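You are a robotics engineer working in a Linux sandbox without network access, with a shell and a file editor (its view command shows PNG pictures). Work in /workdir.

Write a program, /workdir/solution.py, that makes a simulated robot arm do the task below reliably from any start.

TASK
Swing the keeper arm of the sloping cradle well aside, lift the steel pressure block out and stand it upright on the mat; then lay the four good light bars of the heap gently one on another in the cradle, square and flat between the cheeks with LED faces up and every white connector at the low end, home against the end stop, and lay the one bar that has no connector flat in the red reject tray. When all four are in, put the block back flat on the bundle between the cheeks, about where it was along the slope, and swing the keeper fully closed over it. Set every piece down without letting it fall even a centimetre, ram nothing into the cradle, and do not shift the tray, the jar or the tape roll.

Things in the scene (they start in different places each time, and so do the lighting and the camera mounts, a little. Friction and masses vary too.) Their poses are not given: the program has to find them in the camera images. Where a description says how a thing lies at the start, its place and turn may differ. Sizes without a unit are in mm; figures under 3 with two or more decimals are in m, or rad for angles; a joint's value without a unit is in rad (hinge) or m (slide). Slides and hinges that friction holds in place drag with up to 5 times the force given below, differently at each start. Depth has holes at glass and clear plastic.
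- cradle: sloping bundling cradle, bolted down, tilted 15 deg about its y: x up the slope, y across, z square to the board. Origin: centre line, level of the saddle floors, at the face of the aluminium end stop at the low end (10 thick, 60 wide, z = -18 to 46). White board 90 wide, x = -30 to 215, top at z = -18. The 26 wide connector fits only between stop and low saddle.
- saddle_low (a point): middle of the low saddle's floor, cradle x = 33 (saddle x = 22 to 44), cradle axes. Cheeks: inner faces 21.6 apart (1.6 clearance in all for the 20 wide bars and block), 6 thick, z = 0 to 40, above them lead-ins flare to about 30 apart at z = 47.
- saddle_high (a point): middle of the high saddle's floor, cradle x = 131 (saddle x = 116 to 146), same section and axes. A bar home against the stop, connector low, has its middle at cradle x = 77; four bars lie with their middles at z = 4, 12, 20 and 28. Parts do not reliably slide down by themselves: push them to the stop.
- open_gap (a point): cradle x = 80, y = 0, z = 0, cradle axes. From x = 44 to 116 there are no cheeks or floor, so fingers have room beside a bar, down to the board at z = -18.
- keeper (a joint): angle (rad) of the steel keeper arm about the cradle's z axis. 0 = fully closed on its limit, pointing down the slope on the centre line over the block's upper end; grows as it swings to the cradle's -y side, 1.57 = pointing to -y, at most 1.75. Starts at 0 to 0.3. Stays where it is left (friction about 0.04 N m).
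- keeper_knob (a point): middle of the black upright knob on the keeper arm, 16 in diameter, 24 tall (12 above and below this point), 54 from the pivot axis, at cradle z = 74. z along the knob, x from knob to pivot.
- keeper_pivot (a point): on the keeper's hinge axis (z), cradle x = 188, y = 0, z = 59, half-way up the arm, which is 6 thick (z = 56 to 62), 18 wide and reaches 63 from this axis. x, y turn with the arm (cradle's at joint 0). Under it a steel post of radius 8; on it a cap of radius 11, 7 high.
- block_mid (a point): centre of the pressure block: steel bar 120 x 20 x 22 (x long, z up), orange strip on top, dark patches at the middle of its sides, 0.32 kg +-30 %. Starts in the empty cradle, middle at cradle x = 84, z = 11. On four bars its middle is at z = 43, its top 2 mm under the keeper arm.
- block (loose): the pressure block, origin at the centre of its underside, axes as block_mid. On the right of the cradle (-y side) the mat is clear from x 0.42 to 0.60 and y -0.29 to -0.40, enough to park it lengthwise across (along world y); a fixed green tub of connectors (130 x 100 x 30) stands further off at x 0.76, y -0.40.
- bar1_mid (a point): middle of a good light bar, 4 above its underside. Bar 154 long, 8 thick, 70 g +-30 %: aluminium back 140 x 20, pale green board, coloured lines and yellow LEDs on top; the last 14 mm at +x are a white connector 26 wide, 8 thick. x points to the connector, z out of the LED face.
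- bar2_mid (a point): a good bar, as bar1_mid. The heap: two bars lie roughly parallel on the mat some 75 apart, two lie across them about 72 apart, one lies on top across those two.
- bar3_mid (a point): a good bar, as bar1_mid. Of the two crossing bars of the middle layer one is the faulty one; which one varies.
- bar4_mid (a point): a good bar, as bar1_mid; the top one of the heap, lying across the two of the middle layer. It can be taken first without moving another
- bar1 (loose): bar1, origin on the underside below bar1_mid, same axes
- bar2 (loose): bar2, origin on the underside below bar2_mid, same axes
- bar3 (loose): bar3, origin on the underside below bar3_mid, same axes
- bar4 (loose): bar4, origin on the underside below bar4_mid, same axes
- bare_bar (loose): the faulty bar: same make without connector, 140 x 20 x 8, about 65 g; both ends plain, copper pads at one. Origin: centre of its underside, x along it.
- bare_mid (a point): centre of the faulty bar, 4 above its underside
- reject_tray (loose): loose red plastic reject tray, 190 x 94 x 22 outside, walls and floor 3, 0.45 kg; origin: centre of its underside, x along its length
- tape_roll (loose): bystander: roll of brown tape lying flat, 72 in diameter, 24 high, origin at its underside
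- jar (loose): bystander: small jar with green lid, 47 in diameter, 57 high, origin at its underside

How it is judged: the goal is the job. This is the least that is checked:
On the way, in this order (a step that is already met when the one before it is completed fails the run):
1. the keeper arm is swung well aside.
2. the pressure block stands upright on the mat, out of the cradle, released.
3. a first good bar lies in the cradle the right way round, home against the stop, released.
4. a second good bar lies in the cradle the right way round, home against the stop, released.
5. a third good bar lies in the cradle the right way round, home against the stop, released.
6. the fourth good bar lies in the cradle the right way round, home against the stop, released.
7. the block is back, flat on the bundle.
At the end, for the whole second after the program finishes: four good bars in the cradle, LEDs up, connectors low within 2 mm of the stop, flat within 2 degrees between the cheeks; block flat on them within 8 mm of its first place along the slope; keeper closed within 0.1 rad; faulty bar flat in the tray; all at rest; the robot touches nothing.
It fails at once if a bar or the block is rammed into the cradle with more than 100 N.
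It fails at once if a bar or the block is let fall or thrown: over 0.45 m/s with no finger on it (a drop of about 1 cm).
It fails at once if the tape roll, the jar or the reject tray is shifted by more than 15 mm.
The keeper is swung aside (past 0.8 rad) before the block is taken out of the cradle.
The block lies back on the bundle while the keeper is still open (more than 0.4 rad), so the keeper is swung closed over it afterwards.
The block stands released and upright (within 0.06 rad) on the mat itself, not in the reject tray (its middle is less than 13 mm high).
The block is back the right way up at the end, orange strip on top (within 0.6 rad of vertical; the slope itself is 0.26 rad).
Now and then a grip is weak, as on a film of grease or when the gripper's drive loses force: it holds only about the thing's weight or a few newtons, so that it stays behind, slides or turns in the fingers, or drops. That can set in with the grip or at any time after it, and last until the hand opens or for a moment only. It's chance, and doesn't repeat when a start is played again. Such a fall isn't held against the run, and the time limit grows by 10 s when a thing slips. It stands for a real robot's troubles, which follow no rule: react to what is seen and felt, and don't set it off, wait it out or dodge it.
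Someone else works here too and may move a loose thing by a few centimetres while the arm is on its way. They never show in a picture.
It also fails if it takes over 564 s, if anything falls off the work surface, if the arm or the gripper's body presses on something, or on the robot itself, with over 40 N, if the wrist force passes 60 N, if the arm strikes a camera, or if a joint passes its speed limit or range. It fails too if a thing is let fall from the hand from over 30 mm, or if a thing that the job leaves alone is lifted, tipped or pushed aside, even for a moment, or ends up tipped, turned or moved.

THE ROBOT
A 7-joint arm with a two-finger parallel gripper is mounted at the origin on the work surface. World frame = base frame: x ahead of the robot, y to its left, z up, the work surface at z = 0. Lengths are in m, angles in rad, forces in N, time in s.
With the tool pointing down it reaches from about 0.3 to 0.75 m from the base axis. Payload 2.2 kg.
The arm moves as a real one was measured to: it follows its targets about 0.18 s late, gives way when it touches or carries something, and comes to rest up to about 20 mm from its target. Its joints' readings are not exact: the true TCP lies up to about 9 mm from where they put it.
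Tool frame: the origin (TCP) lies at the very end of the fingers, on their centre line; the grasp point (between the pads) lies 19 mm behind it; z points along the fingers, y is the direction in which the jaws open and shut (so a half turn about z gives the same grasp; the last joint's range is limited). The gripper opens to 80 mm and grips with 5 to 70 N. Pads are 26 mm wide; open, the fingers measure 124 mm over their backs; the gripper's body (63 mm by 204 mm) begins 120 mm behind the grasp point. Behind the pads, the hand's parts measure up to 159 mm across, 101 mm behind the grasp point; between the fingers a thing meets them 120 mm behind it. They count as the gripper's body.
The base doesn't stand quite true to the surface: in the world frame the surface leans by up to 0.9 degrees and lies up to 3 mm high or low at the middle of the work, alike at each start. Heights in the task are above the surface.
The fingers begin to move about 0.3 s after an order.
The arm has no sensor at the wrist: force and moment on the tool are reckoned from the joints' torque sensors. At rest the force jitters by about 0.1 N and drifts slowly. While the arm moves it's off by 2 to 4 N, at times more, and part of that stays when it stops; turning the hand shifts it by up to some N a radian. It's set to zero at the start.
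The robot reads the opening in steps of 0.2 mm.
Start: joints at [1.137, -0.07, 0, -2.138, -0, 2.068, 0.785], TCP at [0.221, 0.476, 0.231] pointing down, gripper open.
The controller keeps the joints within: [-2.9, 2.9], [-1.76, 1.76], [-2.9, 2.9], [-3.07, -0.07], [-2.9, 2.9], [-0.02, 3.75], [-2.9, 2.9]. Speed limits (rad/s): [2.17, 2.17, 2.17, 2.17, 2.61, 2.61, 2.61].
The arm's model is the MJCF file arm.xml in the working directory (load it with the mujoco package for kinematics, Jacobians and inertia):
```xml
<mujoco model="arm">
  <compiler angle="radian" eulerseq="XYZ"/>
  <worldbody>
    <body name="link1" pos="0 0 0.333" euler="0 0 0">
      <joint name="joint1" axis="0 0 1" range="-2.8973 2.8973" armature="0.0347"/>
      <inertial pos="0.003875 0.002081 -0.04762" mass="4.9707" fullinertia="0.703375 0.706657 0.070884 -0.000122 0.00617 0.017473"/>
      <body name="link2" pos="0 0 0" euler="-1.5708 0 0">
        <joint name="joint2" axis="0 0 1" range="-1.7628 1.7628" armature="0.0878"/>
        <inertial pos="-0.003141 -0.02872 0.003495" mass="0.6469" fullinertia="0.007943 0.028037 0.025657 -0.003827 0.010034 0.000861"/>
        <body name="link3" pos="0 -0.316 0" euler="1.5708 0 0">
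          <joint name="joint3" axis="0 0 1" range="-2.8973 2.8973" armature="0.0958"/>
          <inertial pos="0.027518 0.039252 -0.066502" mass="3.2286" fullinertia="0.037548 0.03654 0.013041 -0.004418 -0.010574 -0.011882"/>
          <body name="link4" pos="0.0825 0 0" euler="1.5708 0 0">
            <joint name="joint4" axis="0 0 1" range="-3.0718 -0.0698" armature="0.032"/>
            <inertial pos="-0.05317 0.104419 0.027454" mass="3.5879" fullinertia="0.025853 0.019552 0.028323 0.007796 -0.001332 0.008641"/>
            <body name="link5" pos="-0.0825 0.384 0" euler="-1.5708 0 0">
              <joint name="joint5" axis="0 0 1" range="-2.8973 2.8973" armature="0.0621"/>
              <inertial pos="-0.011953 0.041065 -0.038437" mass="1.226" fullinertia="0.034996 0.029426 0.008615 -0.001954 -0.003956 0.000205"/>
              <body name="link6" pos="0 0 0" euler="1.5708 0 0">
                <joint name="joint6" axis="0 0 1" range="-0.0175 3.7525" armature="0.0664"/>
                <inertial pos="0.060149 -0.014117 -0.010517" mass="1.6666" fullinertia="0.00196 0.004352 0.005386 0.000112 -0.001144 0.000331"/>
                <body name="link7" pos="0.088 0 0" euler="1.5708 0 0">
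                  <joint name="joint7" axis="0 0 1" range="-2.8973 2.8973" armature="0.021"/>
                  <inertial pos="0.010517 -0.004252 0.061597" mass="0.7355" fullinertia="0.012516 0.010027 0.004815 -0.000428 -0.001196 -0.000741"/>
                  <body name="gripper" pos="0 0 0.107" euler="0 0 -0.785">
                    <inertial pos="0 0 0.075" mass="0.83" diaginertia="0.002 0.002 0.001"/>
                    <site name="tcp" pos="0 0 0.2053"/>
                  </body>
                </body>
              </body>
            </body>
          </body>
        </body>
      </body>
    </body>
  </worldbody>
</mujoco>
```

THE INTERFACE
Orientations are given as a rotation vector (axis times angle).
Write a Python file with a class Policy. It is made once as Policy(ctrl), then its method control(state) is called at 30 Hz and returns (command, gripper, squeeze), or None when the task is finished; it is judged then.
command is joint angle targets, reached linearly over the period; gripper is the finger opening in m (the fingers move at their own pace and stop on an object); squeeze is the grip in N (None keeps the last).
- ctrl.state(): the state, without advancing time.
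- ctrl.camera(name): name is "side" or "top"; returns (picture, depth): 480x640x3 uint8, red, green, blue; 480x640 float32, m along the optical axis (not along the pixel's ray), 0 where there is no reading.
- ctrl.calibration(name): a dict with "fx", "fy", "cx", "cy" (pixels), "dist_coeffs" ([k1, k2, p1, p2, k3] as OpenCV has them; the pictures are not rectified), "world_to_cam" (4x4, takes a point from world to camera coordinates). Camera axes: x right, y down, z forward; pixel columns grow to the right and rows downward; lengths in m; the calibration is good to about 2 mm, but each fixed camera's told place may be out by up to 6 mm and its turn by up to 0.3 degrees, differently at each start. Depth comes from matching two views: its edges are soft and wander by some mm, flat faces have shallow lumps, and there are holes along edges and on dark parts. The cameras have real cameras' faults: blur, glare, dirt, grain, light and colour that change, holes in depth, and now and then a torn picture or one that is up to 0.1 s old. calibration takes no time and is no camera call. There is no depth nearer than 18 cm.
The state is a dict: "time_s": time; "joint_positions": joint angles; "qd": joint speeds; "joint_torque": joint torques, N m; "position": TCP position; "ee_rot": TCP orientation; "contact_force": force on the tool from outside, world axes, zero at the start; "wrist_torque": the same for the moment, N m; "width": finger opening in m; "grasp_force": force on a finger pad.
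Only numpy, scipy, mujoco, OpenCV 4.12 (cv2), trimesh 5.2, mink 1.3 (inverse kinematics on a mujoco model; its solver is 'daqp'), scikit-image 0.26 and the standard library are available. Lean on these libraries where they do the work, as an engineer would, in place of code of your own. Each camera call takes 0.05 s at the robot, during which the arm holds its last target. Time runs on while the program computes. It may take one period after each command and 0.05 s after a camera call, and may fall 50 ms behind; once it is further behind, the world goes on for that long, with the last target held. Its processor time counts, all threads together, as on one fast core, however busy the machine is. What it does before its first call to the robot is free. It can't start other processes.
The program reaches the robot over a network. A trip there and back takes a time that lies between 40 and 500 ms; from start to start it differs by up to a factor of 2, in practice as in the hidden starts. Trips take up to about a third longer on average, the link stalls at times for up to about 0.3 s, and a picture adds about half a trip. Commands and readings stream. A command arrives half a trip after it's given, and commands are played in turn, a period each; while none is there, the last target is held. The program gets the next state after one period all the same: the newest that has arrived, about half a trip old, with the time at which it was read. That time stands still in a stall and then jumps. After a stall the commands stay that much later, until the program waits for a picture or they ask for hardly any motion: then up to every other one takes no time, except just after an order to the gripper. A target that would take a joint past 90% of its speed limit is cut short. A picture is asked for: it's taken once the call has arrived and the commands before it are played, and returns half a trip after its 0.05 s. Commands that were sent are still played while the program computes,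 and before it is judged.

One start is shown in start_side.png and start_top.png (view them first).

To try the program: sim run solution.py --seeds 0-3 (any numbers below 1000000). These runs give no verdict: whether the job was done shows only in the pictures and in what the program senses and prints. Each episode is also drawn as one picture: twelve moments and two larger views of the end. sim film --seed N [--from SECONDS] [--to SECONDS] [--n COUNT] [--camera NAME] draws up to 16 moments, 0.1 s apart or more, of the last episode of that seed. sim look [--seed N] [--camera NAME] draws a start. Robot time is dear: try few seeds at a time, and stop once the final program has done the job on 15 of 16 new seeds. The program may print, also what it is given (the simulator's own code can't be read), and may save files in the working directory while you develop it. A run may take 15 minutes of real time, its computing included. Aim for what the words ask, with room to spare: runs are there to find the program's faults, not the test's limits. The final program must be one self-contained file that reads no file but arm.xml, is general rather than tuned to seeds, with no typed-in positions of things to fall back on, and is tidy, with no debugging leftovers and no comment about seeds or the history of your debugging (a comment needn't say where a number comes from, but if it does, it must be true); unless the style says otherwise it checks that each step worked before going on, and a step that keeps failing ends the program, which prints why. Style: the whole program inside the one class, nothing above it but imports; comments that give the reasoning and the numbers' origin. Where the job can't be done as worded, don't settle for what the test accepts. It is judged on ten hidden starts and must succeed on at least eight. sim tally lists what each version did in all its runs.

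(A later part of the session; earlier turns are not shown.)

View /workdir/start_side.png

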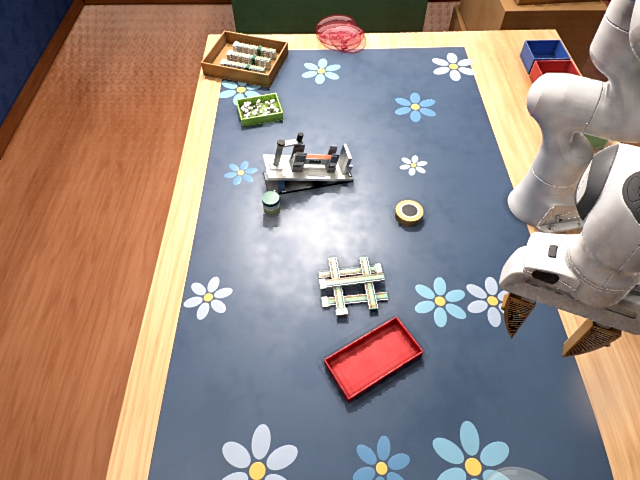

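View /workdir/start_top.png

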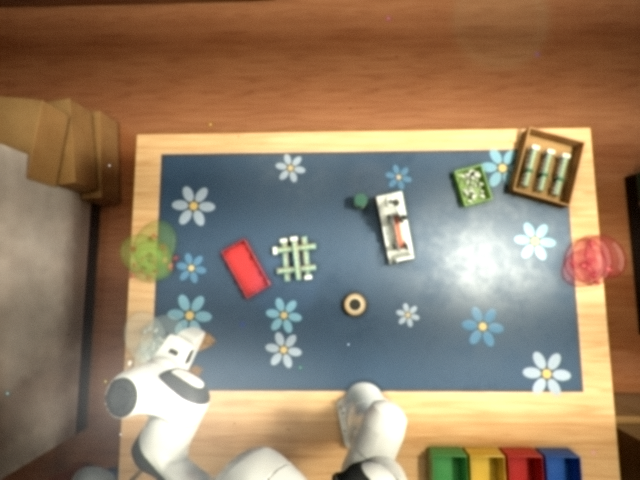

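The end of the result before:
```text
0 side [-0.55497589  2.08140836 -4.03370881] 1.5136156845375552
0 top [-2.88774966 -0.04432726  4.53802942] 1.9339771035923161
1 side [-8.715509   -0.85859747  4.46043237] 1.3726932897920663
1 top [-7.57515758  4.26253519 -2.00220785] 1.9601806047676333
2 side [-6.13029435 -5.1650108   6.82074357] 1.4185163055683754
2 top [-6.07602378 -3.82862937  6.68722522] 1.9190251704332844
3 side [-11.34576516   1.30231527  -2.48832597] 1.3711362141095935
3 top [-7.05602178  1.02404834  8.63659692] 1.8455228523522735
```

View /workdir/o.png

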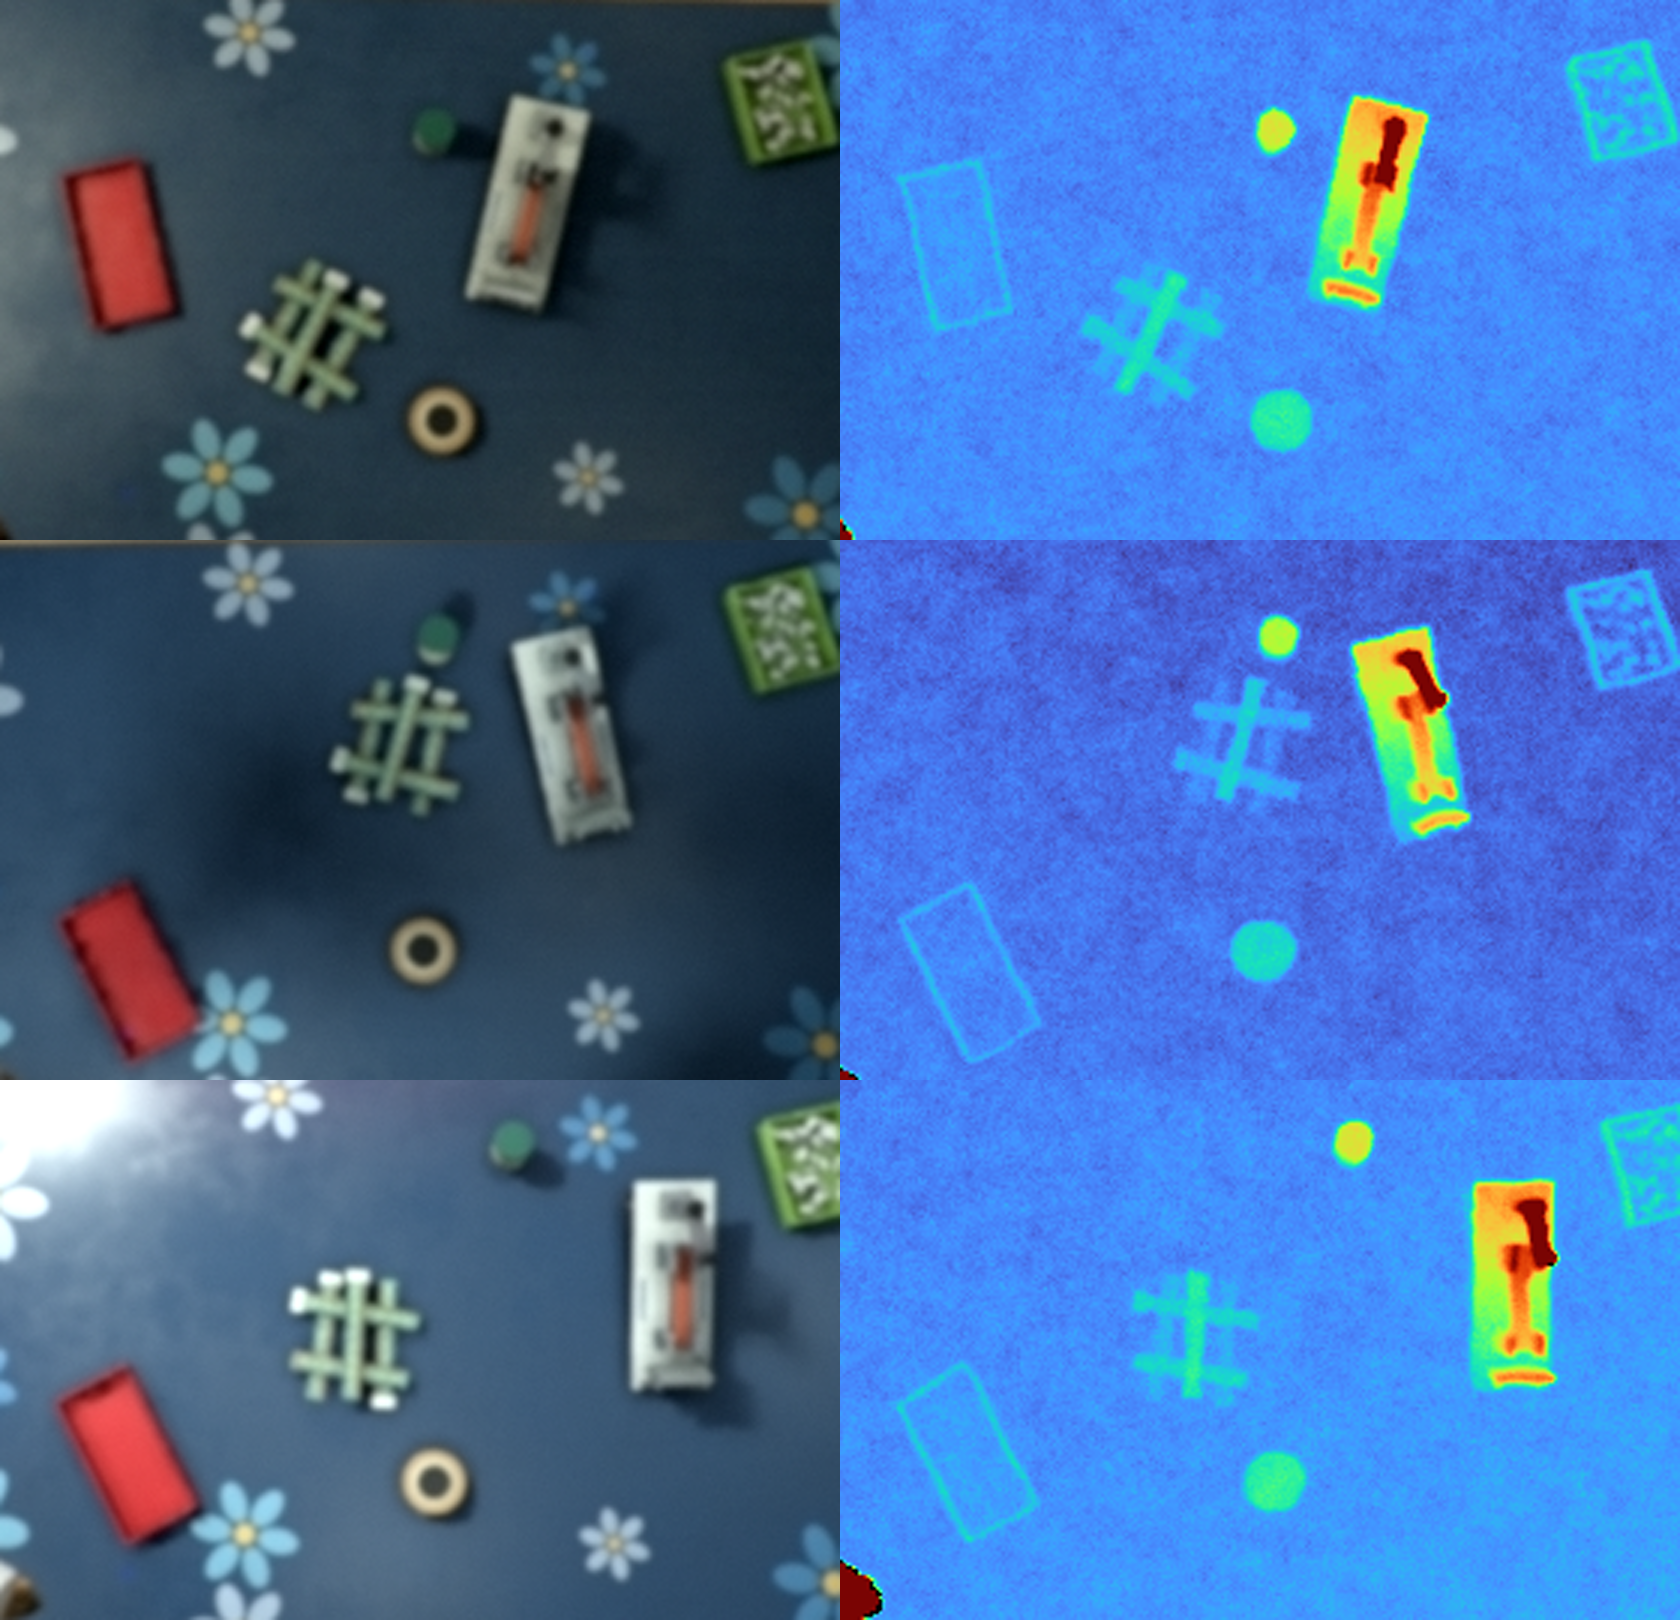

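```bash
cd /workdir; cat > ex1.py <<'E'
import numpy as np, pickle, os, mujoco, mink
from scipy.spatial.transform import Rotation as Rot
class Policy:
    def __init__(s, ctrl):
        s.c=ctrl; s.m=mujoco.MjModel.from_xml_path('arm.xml'); s.cfg=mink.Configuration(s.m)
        s.ft=mink.FrameTask('tcp','site',1.,1.); s.pt=mink.PostureTask(s.m,[0,0,1e-2,0,0,0,0]); s.pt.set_target(np.zeros(7))
        s.st=ctrl.state(); s.q=s.st['joint_positions'].copy(); s.p=s.st['position'].copy(); s.R=Rot.from_rotvec(s.st['ee_rot'])
        s.w=.08; s.log=[]; s.pics=[]; s.tag=''; s.g=s.run(); s.dith=np.zeros(7)
    def ik(s):
        s.cfg.update(s.q); s.ft.set_target(mink.SE3.from_rotation_and_translation(mink.SO3.from_matrix(s.R.as_matrix()),s.p))
        for i in range(2): s.cfg.integrate_inplace(mink.solve_ik(s.cfg,[s.ft,s.pt],1.,'daqp',damping=1e-6),1.)
        s.q=s.cfg.q.copy()
    def down(s,yaw): return Rot.from_euler('z',yaw)*Rot.from_euler('x',np.pi)
    def move(s,p,R,T,lin=False):
        p0,R0=s.p.copy(),s.R; dr=(R*R0.inv()).as_rotvec(); n=int(T*30)
        for i in range(1,n+1):
            u=i/n; u=u if lin else u**3*(10-15*u+6*u*u); s.p=p0+u*(np.array(p)-p0); s.R=Rot.from_rotvec(dr*u)*R0; s.ik(); yield
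    def wait(s,T):
        for i in range(int(T*30)): yield
    def snap(s):
        s.pics.append((s.c.camera('side'),s.c.camera('top'),s.c.state()))
    def run(s):
        R=s.down(0)
        s.tag='go'; yield from s.move([.45,-.33,.23],R,4); yield from s.wait(1.5)
        yield from s.move([.45,-.33,.08],R,1.5); yield from s.wait(1.5); s.snap()
        for ax in range(3):
            s.tag='ramp%d'%ax; e=np.eye(3)[ax]*.03; p=s.p.copy()
            yield from s.move(p+e,R,2,True); yield from s.wait(.7); yield from s.move(p,R,2,True); yield from s.wait(.7)
        s.tag='dither'
        for A in (.5,1.):
          for i in range(75):
            s.dith=A*np.array([.01,.01,.01,.015,.02,.02,.02])*np.sin(2*np.pi*i/6); yield
          s.dith=np.zeros(7); yield from s.wait(.7)
        s.tag='close'; s.w=0; yield from s.wait(2); s.snap()
        s.tag='touch'; f0=s.st['contact_force'].copy()
        while s.st['contact_force'][2]-f0[2]<12 and s.p[2]>-.05:
            s.p=s.p-[0,0,.02/30]; s.ik(); yield
        yield from s.wait(1); s.tag='up'
        yield from s.move([.45,-.33,.2],R,2.5); s.w=.04
        yield from s.move([.5,.2,.2],s.down(np.pi/2),3); yield from s.wait(1); s.snap()
        yield from s.move([.5,.45,.25],s.down(np.pi/2),2); yield from s.wait(1); s.snap()
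        yield from s.move([.5,.45,.25],s.down(0),2); yield from s.wait(1); s.snap()
        pickle.dump((s.log,s.pics,s.c.calibration('side'),s.c.calibration('top')),open('data/ex1.pkl','wb'))
    def control(s,st):
        s.st=st
        try: next(s.g)
        except StopIteration: return None
        s.log.append(dict(st,q=s.q+s.dith,p=s.p.copy(),R=s.R.as_rotvec(),w=s.w,tag=s.tag))
        return s.q+s.dith,s.w,20
E
time sim run ex1.py --seeds 0; python -c "import matplotlib; print(matplotlib.__version__)"; ls pics
```

```text
seed 0: ran (59.64 s, 0.05 s of it while the program computed)
  peaks (forces smoothed over 0.04 s; joint_speed as a share of its limit): {'wrist_N': 20.63, 'joint_speed': 0.55}
seed 0 drawn, picture: /workdir/pics/film_5_0.png
1 run
film_5_0.png

real	1m49.638s
user	0m0.060s
sys	0m0.011s
Traceback (most recent call last):
  File "<string>", line 1, in <module>
    import matplotlib; print(matplotlib.__version__)
    ^^^^^^^^^^^^^^^^^
ModuleNotFoundError: No module named 'matplotlib'
```

```bash
cd /workdir; cat >> v.py <<'E'
def plot(t,panels,W=1800,H=220,fn='o.png',tags=None):
    out=[]; cols=[(0,0,220),(0,150,0),(220,0,0),(0,160,200),(200,0,200),(160,160,0),(0,0,0)]
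    for name,Y in panels:
        Y=np.array(Y,float).reshape(len(t),-1); im=np.full((H,W,3),255,np.uint8); lo,hi=np.nanmin(Y),np.nanmax(Y); hi+=1e-9
        X=60+(t-t[0])/(t[-1]-t[0])*(W-70)
        for v in np.linspace(lo,hi,5):
            y=int(H-10-(v-lo)/(hi-lo)*(H-20)); cv2.line(im,(60,y),(W,y),(225,225,225)); cv2.putText(im,'%.3g'%v,(0,y+4),0,.4,(0,0,0))
        for v in np.arange(np.ceil(t[0]),t[-1],max(1,int((t[-1]-t[0])/30))):
            x=int(np.interp(v,t,X)); cv2.line(im,(x,0),(x,H),(235,235,235)); cv2.putText(im,'%d'%v,(x,H-1),0,.35,(0,0,0))
        for j in range(Y.shape[1]): cv2.polylines(im,[np.c_[X,H-10-(Y[:,j]-lo)/(hi-lo)*(H-20)].astype(np.int32)],False,cols[j%7],1,cv2.LINE_AA)
        if tags is not None and not out:
            k=0
            for i in range(1,len(t)):
                if tags[i]!=tags[i-1]: k+=1; cv2.putText(im,'|'+tags[i],(int(X[i]),30+14*(k%3)),0,.45,(0,0,0))
        cv2.putText(im,name,(70,14),0,.5,(0,0,0)); out.append(im)
    cv2.imwrite(fn,np.vstack(out))
E
cat > a.py <<'E'
from v import *
from scipy.spatial.transform import Rotation as Rot
log,pics,cs,ct=pickle.load(open('data/ex1.pkl','rb'))
g=lambda k:np.array([l[k] for l in log]); t=g('time_s'); tt=np.arange(len(t))/30
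plot(tt,[('cmd',g('p')),('pos-cmd mm',np.clip(1000*(g('position')-g('p')),-35,35)),('rot err deg',np.clip(np.degrees((Rot.from_rotvec(g('ee_rot'))*Rot.from_rotvec(g('R')).inv()).as_rotvec()),-4,4)),('q-qc',np.clip(g('joint_positions')-g('q'),-.05,.05)),('F',g('contact_force')),('M',g('wrist_torque')),('w',np.c_[g('width'),g('w'),g('grasp_force')/500]),('t',t-tt)],tags=g('tag'))
ims=[]
for (s,tp,st) in pics:
    r=[]
    for (im,dep),c,sc,h in ((s,cs,4,50),):
        uv=proj(c,st['position']); u,v=uv.astype(int); im=im[...,::-1].copy(); P=cloud(c,dep); hh=hm(P[...,2],st['position'][2]-.03,st['position'][2]+.15,dep>0)
        for a in (im,hh):
            a=cv2.copyMakeBorder(a,100,100,100,100,0); cr=up(a[v+100-70:v+100+30,u+100-h:u+100+h],sc); cv2.circle(cr,(int((uv[0]-u+h+.5)*sc),int((uv[1]-v+70.5)*sc)),3,(0,255,0)); r.append(cr)
    ims.append(np.vstack(r)); print(st['position'],st['width'])
cv2.imwrite('o2.png',np.hstack(ims))
E
python a.py
```

View /workdir/o.png

View /workdir/o2.png

View /workdir/pics/film_5_0.png

```text
[ 0.44865217 -0.32625168  0.07805433] 0.079971
[ 0.44962728 -0.32716122  0.07656566] 0.000549
[0.49442883 0.198895   0.19534998] 0.040077
[0.49806362 0.44809396 0.24420003] 0.040077
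[0.49767739 0.44775664 0.244058  ] 0.040077
```

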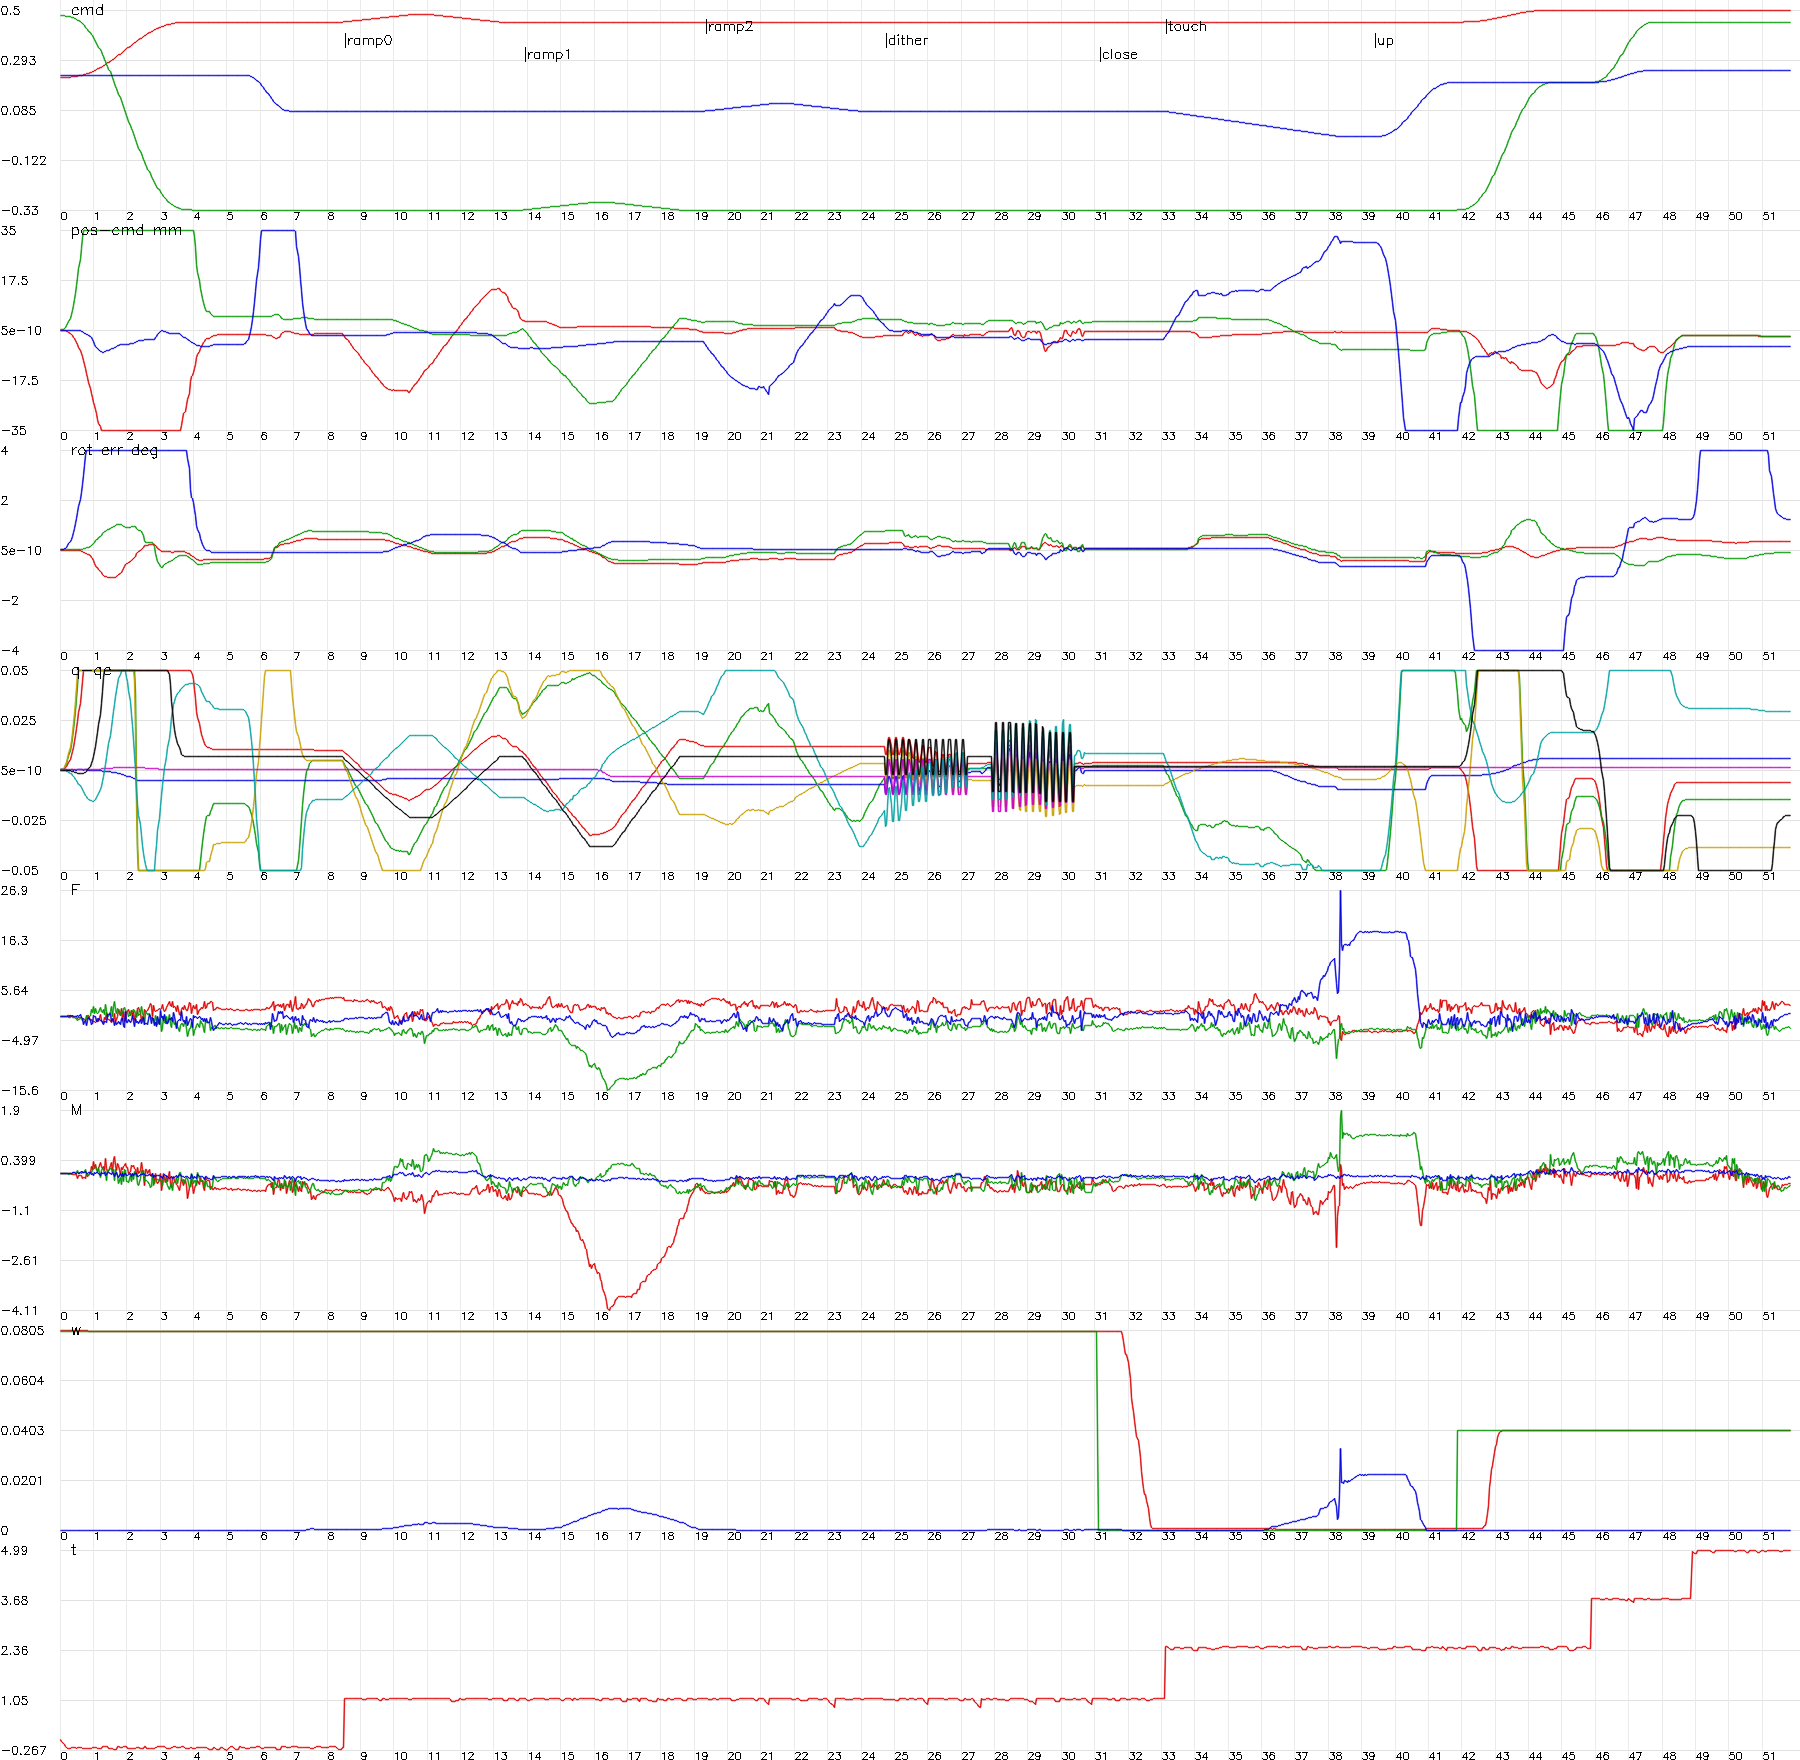

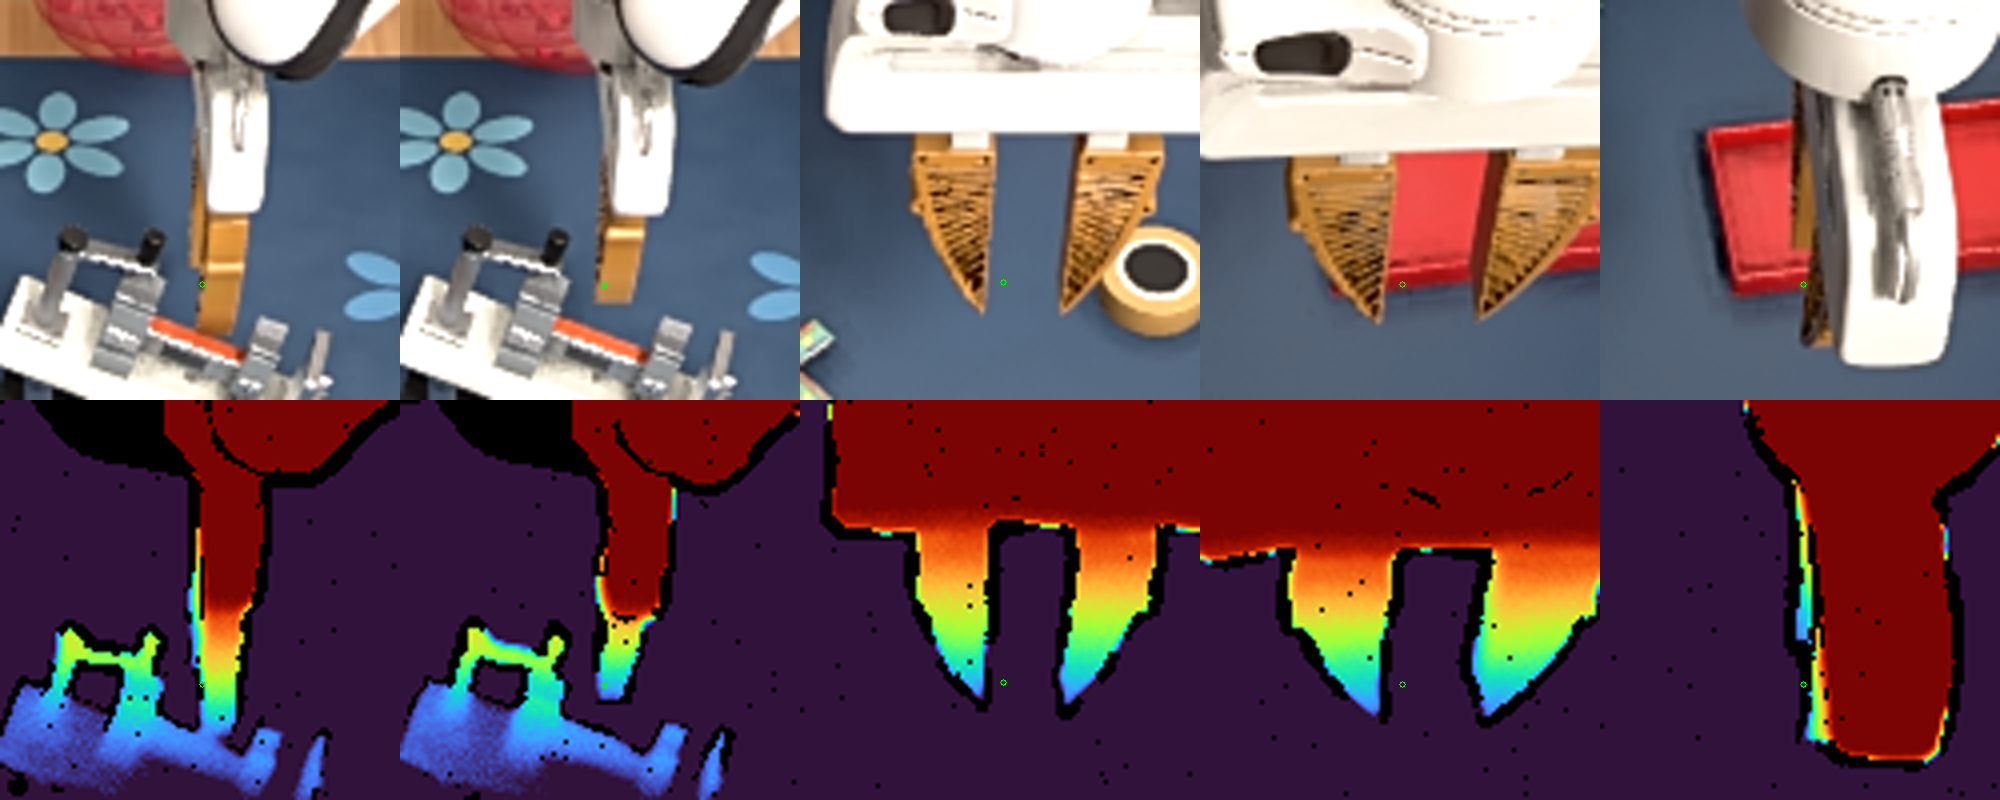

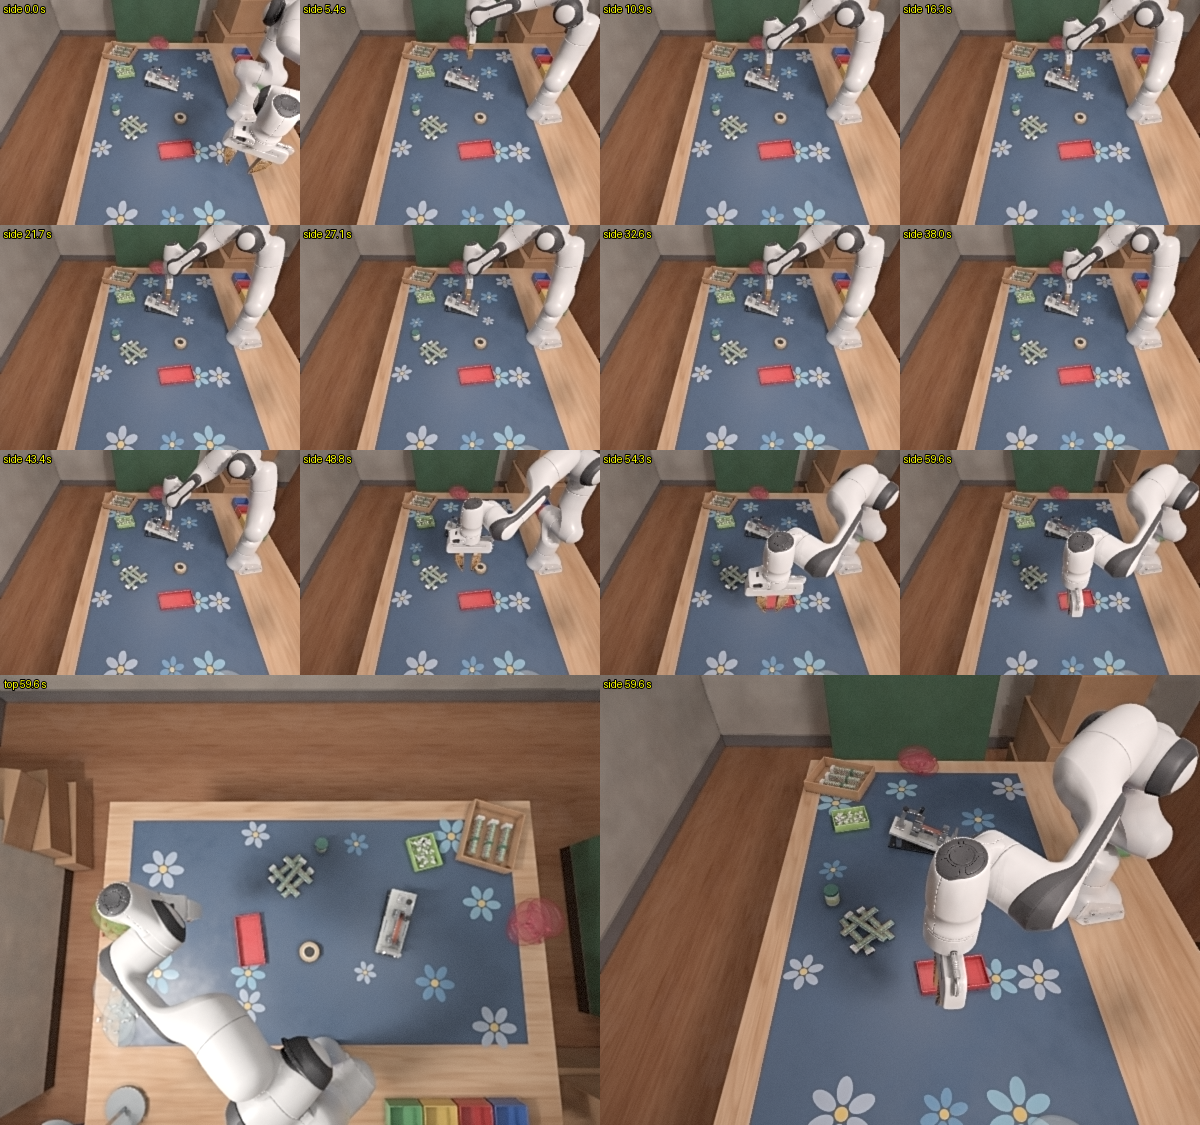

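```bash
cd /workdir; cat > a.py <<'E'
from v import *
import mujoco
np.set_printoptions(precision=3,suppress=True,linewidth=170)
from scipy.optimize import least_squares
log,pics,cs,ct=pickle.load(open('data/ex1.pkl','rb'))
g=lambda k:np.array([l[k] for l in log]); t=g('time_s'); tt=np.arange(len(t))/30
m=mujoco.MjModel.from_xml_path('arm.xml'); d=mujoco.MjData(m)
q=g('joint_positions'); qd=g('qd'); qc=g('q'); off=t-tt
from scipy.ndimage import median_filter
off=median_filter(off,21); tc=tt+off
keep=np.r_[True,np.diff(t)>0]
qdd=np.array([np.interp(t,t[keep],np.gradient(qd[keep,j],t[keep])) for j in range(7)]).T
Js=[];dyn=[];grav=[]
for i in range(len(t)):
    d.qpos[:]=q[i]; d.qvel[:]=0; d.qacc[:]=0; mujoco.mj_inverse(m,d); G=d.qfrc_inverse.copy(); d.qvel[:]=qd[i]; d.qacc[:]=qdd[i]; mujoco.mj_inverse(m,d); dyn.append(d.qfrc_inverse-G); grav.append(G)
    a=np.zeros((3,7));b=np.zeros((3,7)); mujoco.mj_jacBody(m,d,a,b,m.body('gripper').id); Js.append(np.vstack([a,b]))
Js=np.array(Js);dyn=np.array(dyn)
ok=(tt<7)|((tt>19.5)&(tt<24.5))|((tt>33.3)&(tt<35.8))|(tt>41.2)
def tau(x):
    e=np.array([np.interp(t-x[0],tc,qc[:,j]) for j in range(7)]).T-q
    Kx=np.r_[[x[15]]*3,[x[16]]*3]; Dx=np.r_[[x[17]]*3,[x[18]]*3]
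    return x[1:8]*e-x[8:15]*qd+np.einsum('nij,ni->nj',Js,Kx*np.einsum('nij,nj->ni',Js,e)-Dx*np.einsum('nij,nj->ni',Js,qd))-dyn
x0=np.r_[.42,40,30,50,25,35,25,10,4,6,5,5,3,2,1,750,15,37,2]
for kx in (750,400):
  x0[15]=kx
  best=None
  for dl in np.arange(.3,.6,.01):
    x0[0]=dl; T=tau(x0); s=0
    for j in (0,1,3,5,6):
        w=ok&(abs(qd[:,j])>.02); A=np.c_[np.sign(qd[w,j]),np.ones(w.sum())]; c=np.linalg.lstsq(A,T[w,j],rcond=None)[0]; s+=np.mean(abs(T[w,j]-A@c))
    if best is None or s<best[0]: best=(s,dl)
  print(kx,best)
x0[15]=750;x0[0]=best[1]
T=tau(x0)
plot(tt,[('j%d'%j,np.c_[np.clip(T[:,j],-4,4),np.clip(qd[:,j]*20,-1,1)]) for j in range(7)]+[('gf',np.clip(g('grasp_force'),0,1))])
print(g('grasp_force')[:100].max(),g('grasp_force')[930:1000])
print(g('position')[1070:1200:5],g('grasp_force')[1070:1200:5])
i=slice(745,930); plot(tt[i],[('p',1000*(g('position')-g('p'))[i]),('q',(q-q[740])[i])],fn='o2.png')
E
python a.py
```

View /workdir/o.png

View /workdir/o2.png

```text
750 (np.float64(4.685044747058986), np.float64(0.5900000000000003))
400 (np.float64(2.6523242306746875), np.float64(0.5600000000000003))
0.0 [0.004 0.006 0.003 0.006 0.003 0.005 0.004 0.004 0.005 0.004 0.005 0.005 0.004 0.004 0.005 0.004 0.004 0.004 0.004 0.004 0.005 0.004 0.005 0.005 0.004 0.    0.    0.
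 0.    0.    0.    0.    0.    0.    0.    0.    0.    0.    0.    0.    0.    0.    0.    0.    0.    0.    0.    0.    0.    0.    0.    0.    0.    0.    0.    0.
 0.    0.    0.    0.    0.    0.    0.    0.    0.    0.    0.    0.    0.    0.   ]
[[ 0.449 -0.326  0.042]
 [ 0.449 -0.326  0.038]
 [ 0.449 -0.326  0.036]
 [ 0.449 -0.326  0.032]
 [ 0.449 -0.327  0.029]
 [ 0.449 -0.328  0.027]
 [ 0.449 -0.329  0.025]
 [ 0.449 -0.33   0.023]
 [ 0.449 -0.331  0.021]
 [ 0.449 -0.332  0.018]
 [ 0.449 -0.332  0.017]
 [ 0.449 -0.333  0.014]
 [ 0.449 -0.334  0.012]
 [ 0.449 -0.335  0.011]
 [ 0.449 -0.335  0.01 ]
 [ 0.449 -0.335  0.01 ]
 [ 0.449 -0.337  0.006]
 [ 0.449 -0.337  0.006]
 [ 0.449 -0.337  0.006]
 [ 0.449 -0.337  0.005]
 [ 0.449 -0.337  0.005]
 [ 0.449 -0.337  0.005]
 [ 0.449 -0.337  0.005]
 [ 0.449 -0.337  0.005]
 [ 0.449 -0.337  0.005]
 [ 0.449 -0.337  0.005]] [ 0.     0.     0.     0.073  0.727  0.866  1.152  1.434  1.747  2.03   2.219  2.605  2.845  4.35   5.16   6.156  7.133  9.973  9.921 10.719 11.065 11.077 11.074 11.075
 11.074 11.075]
```

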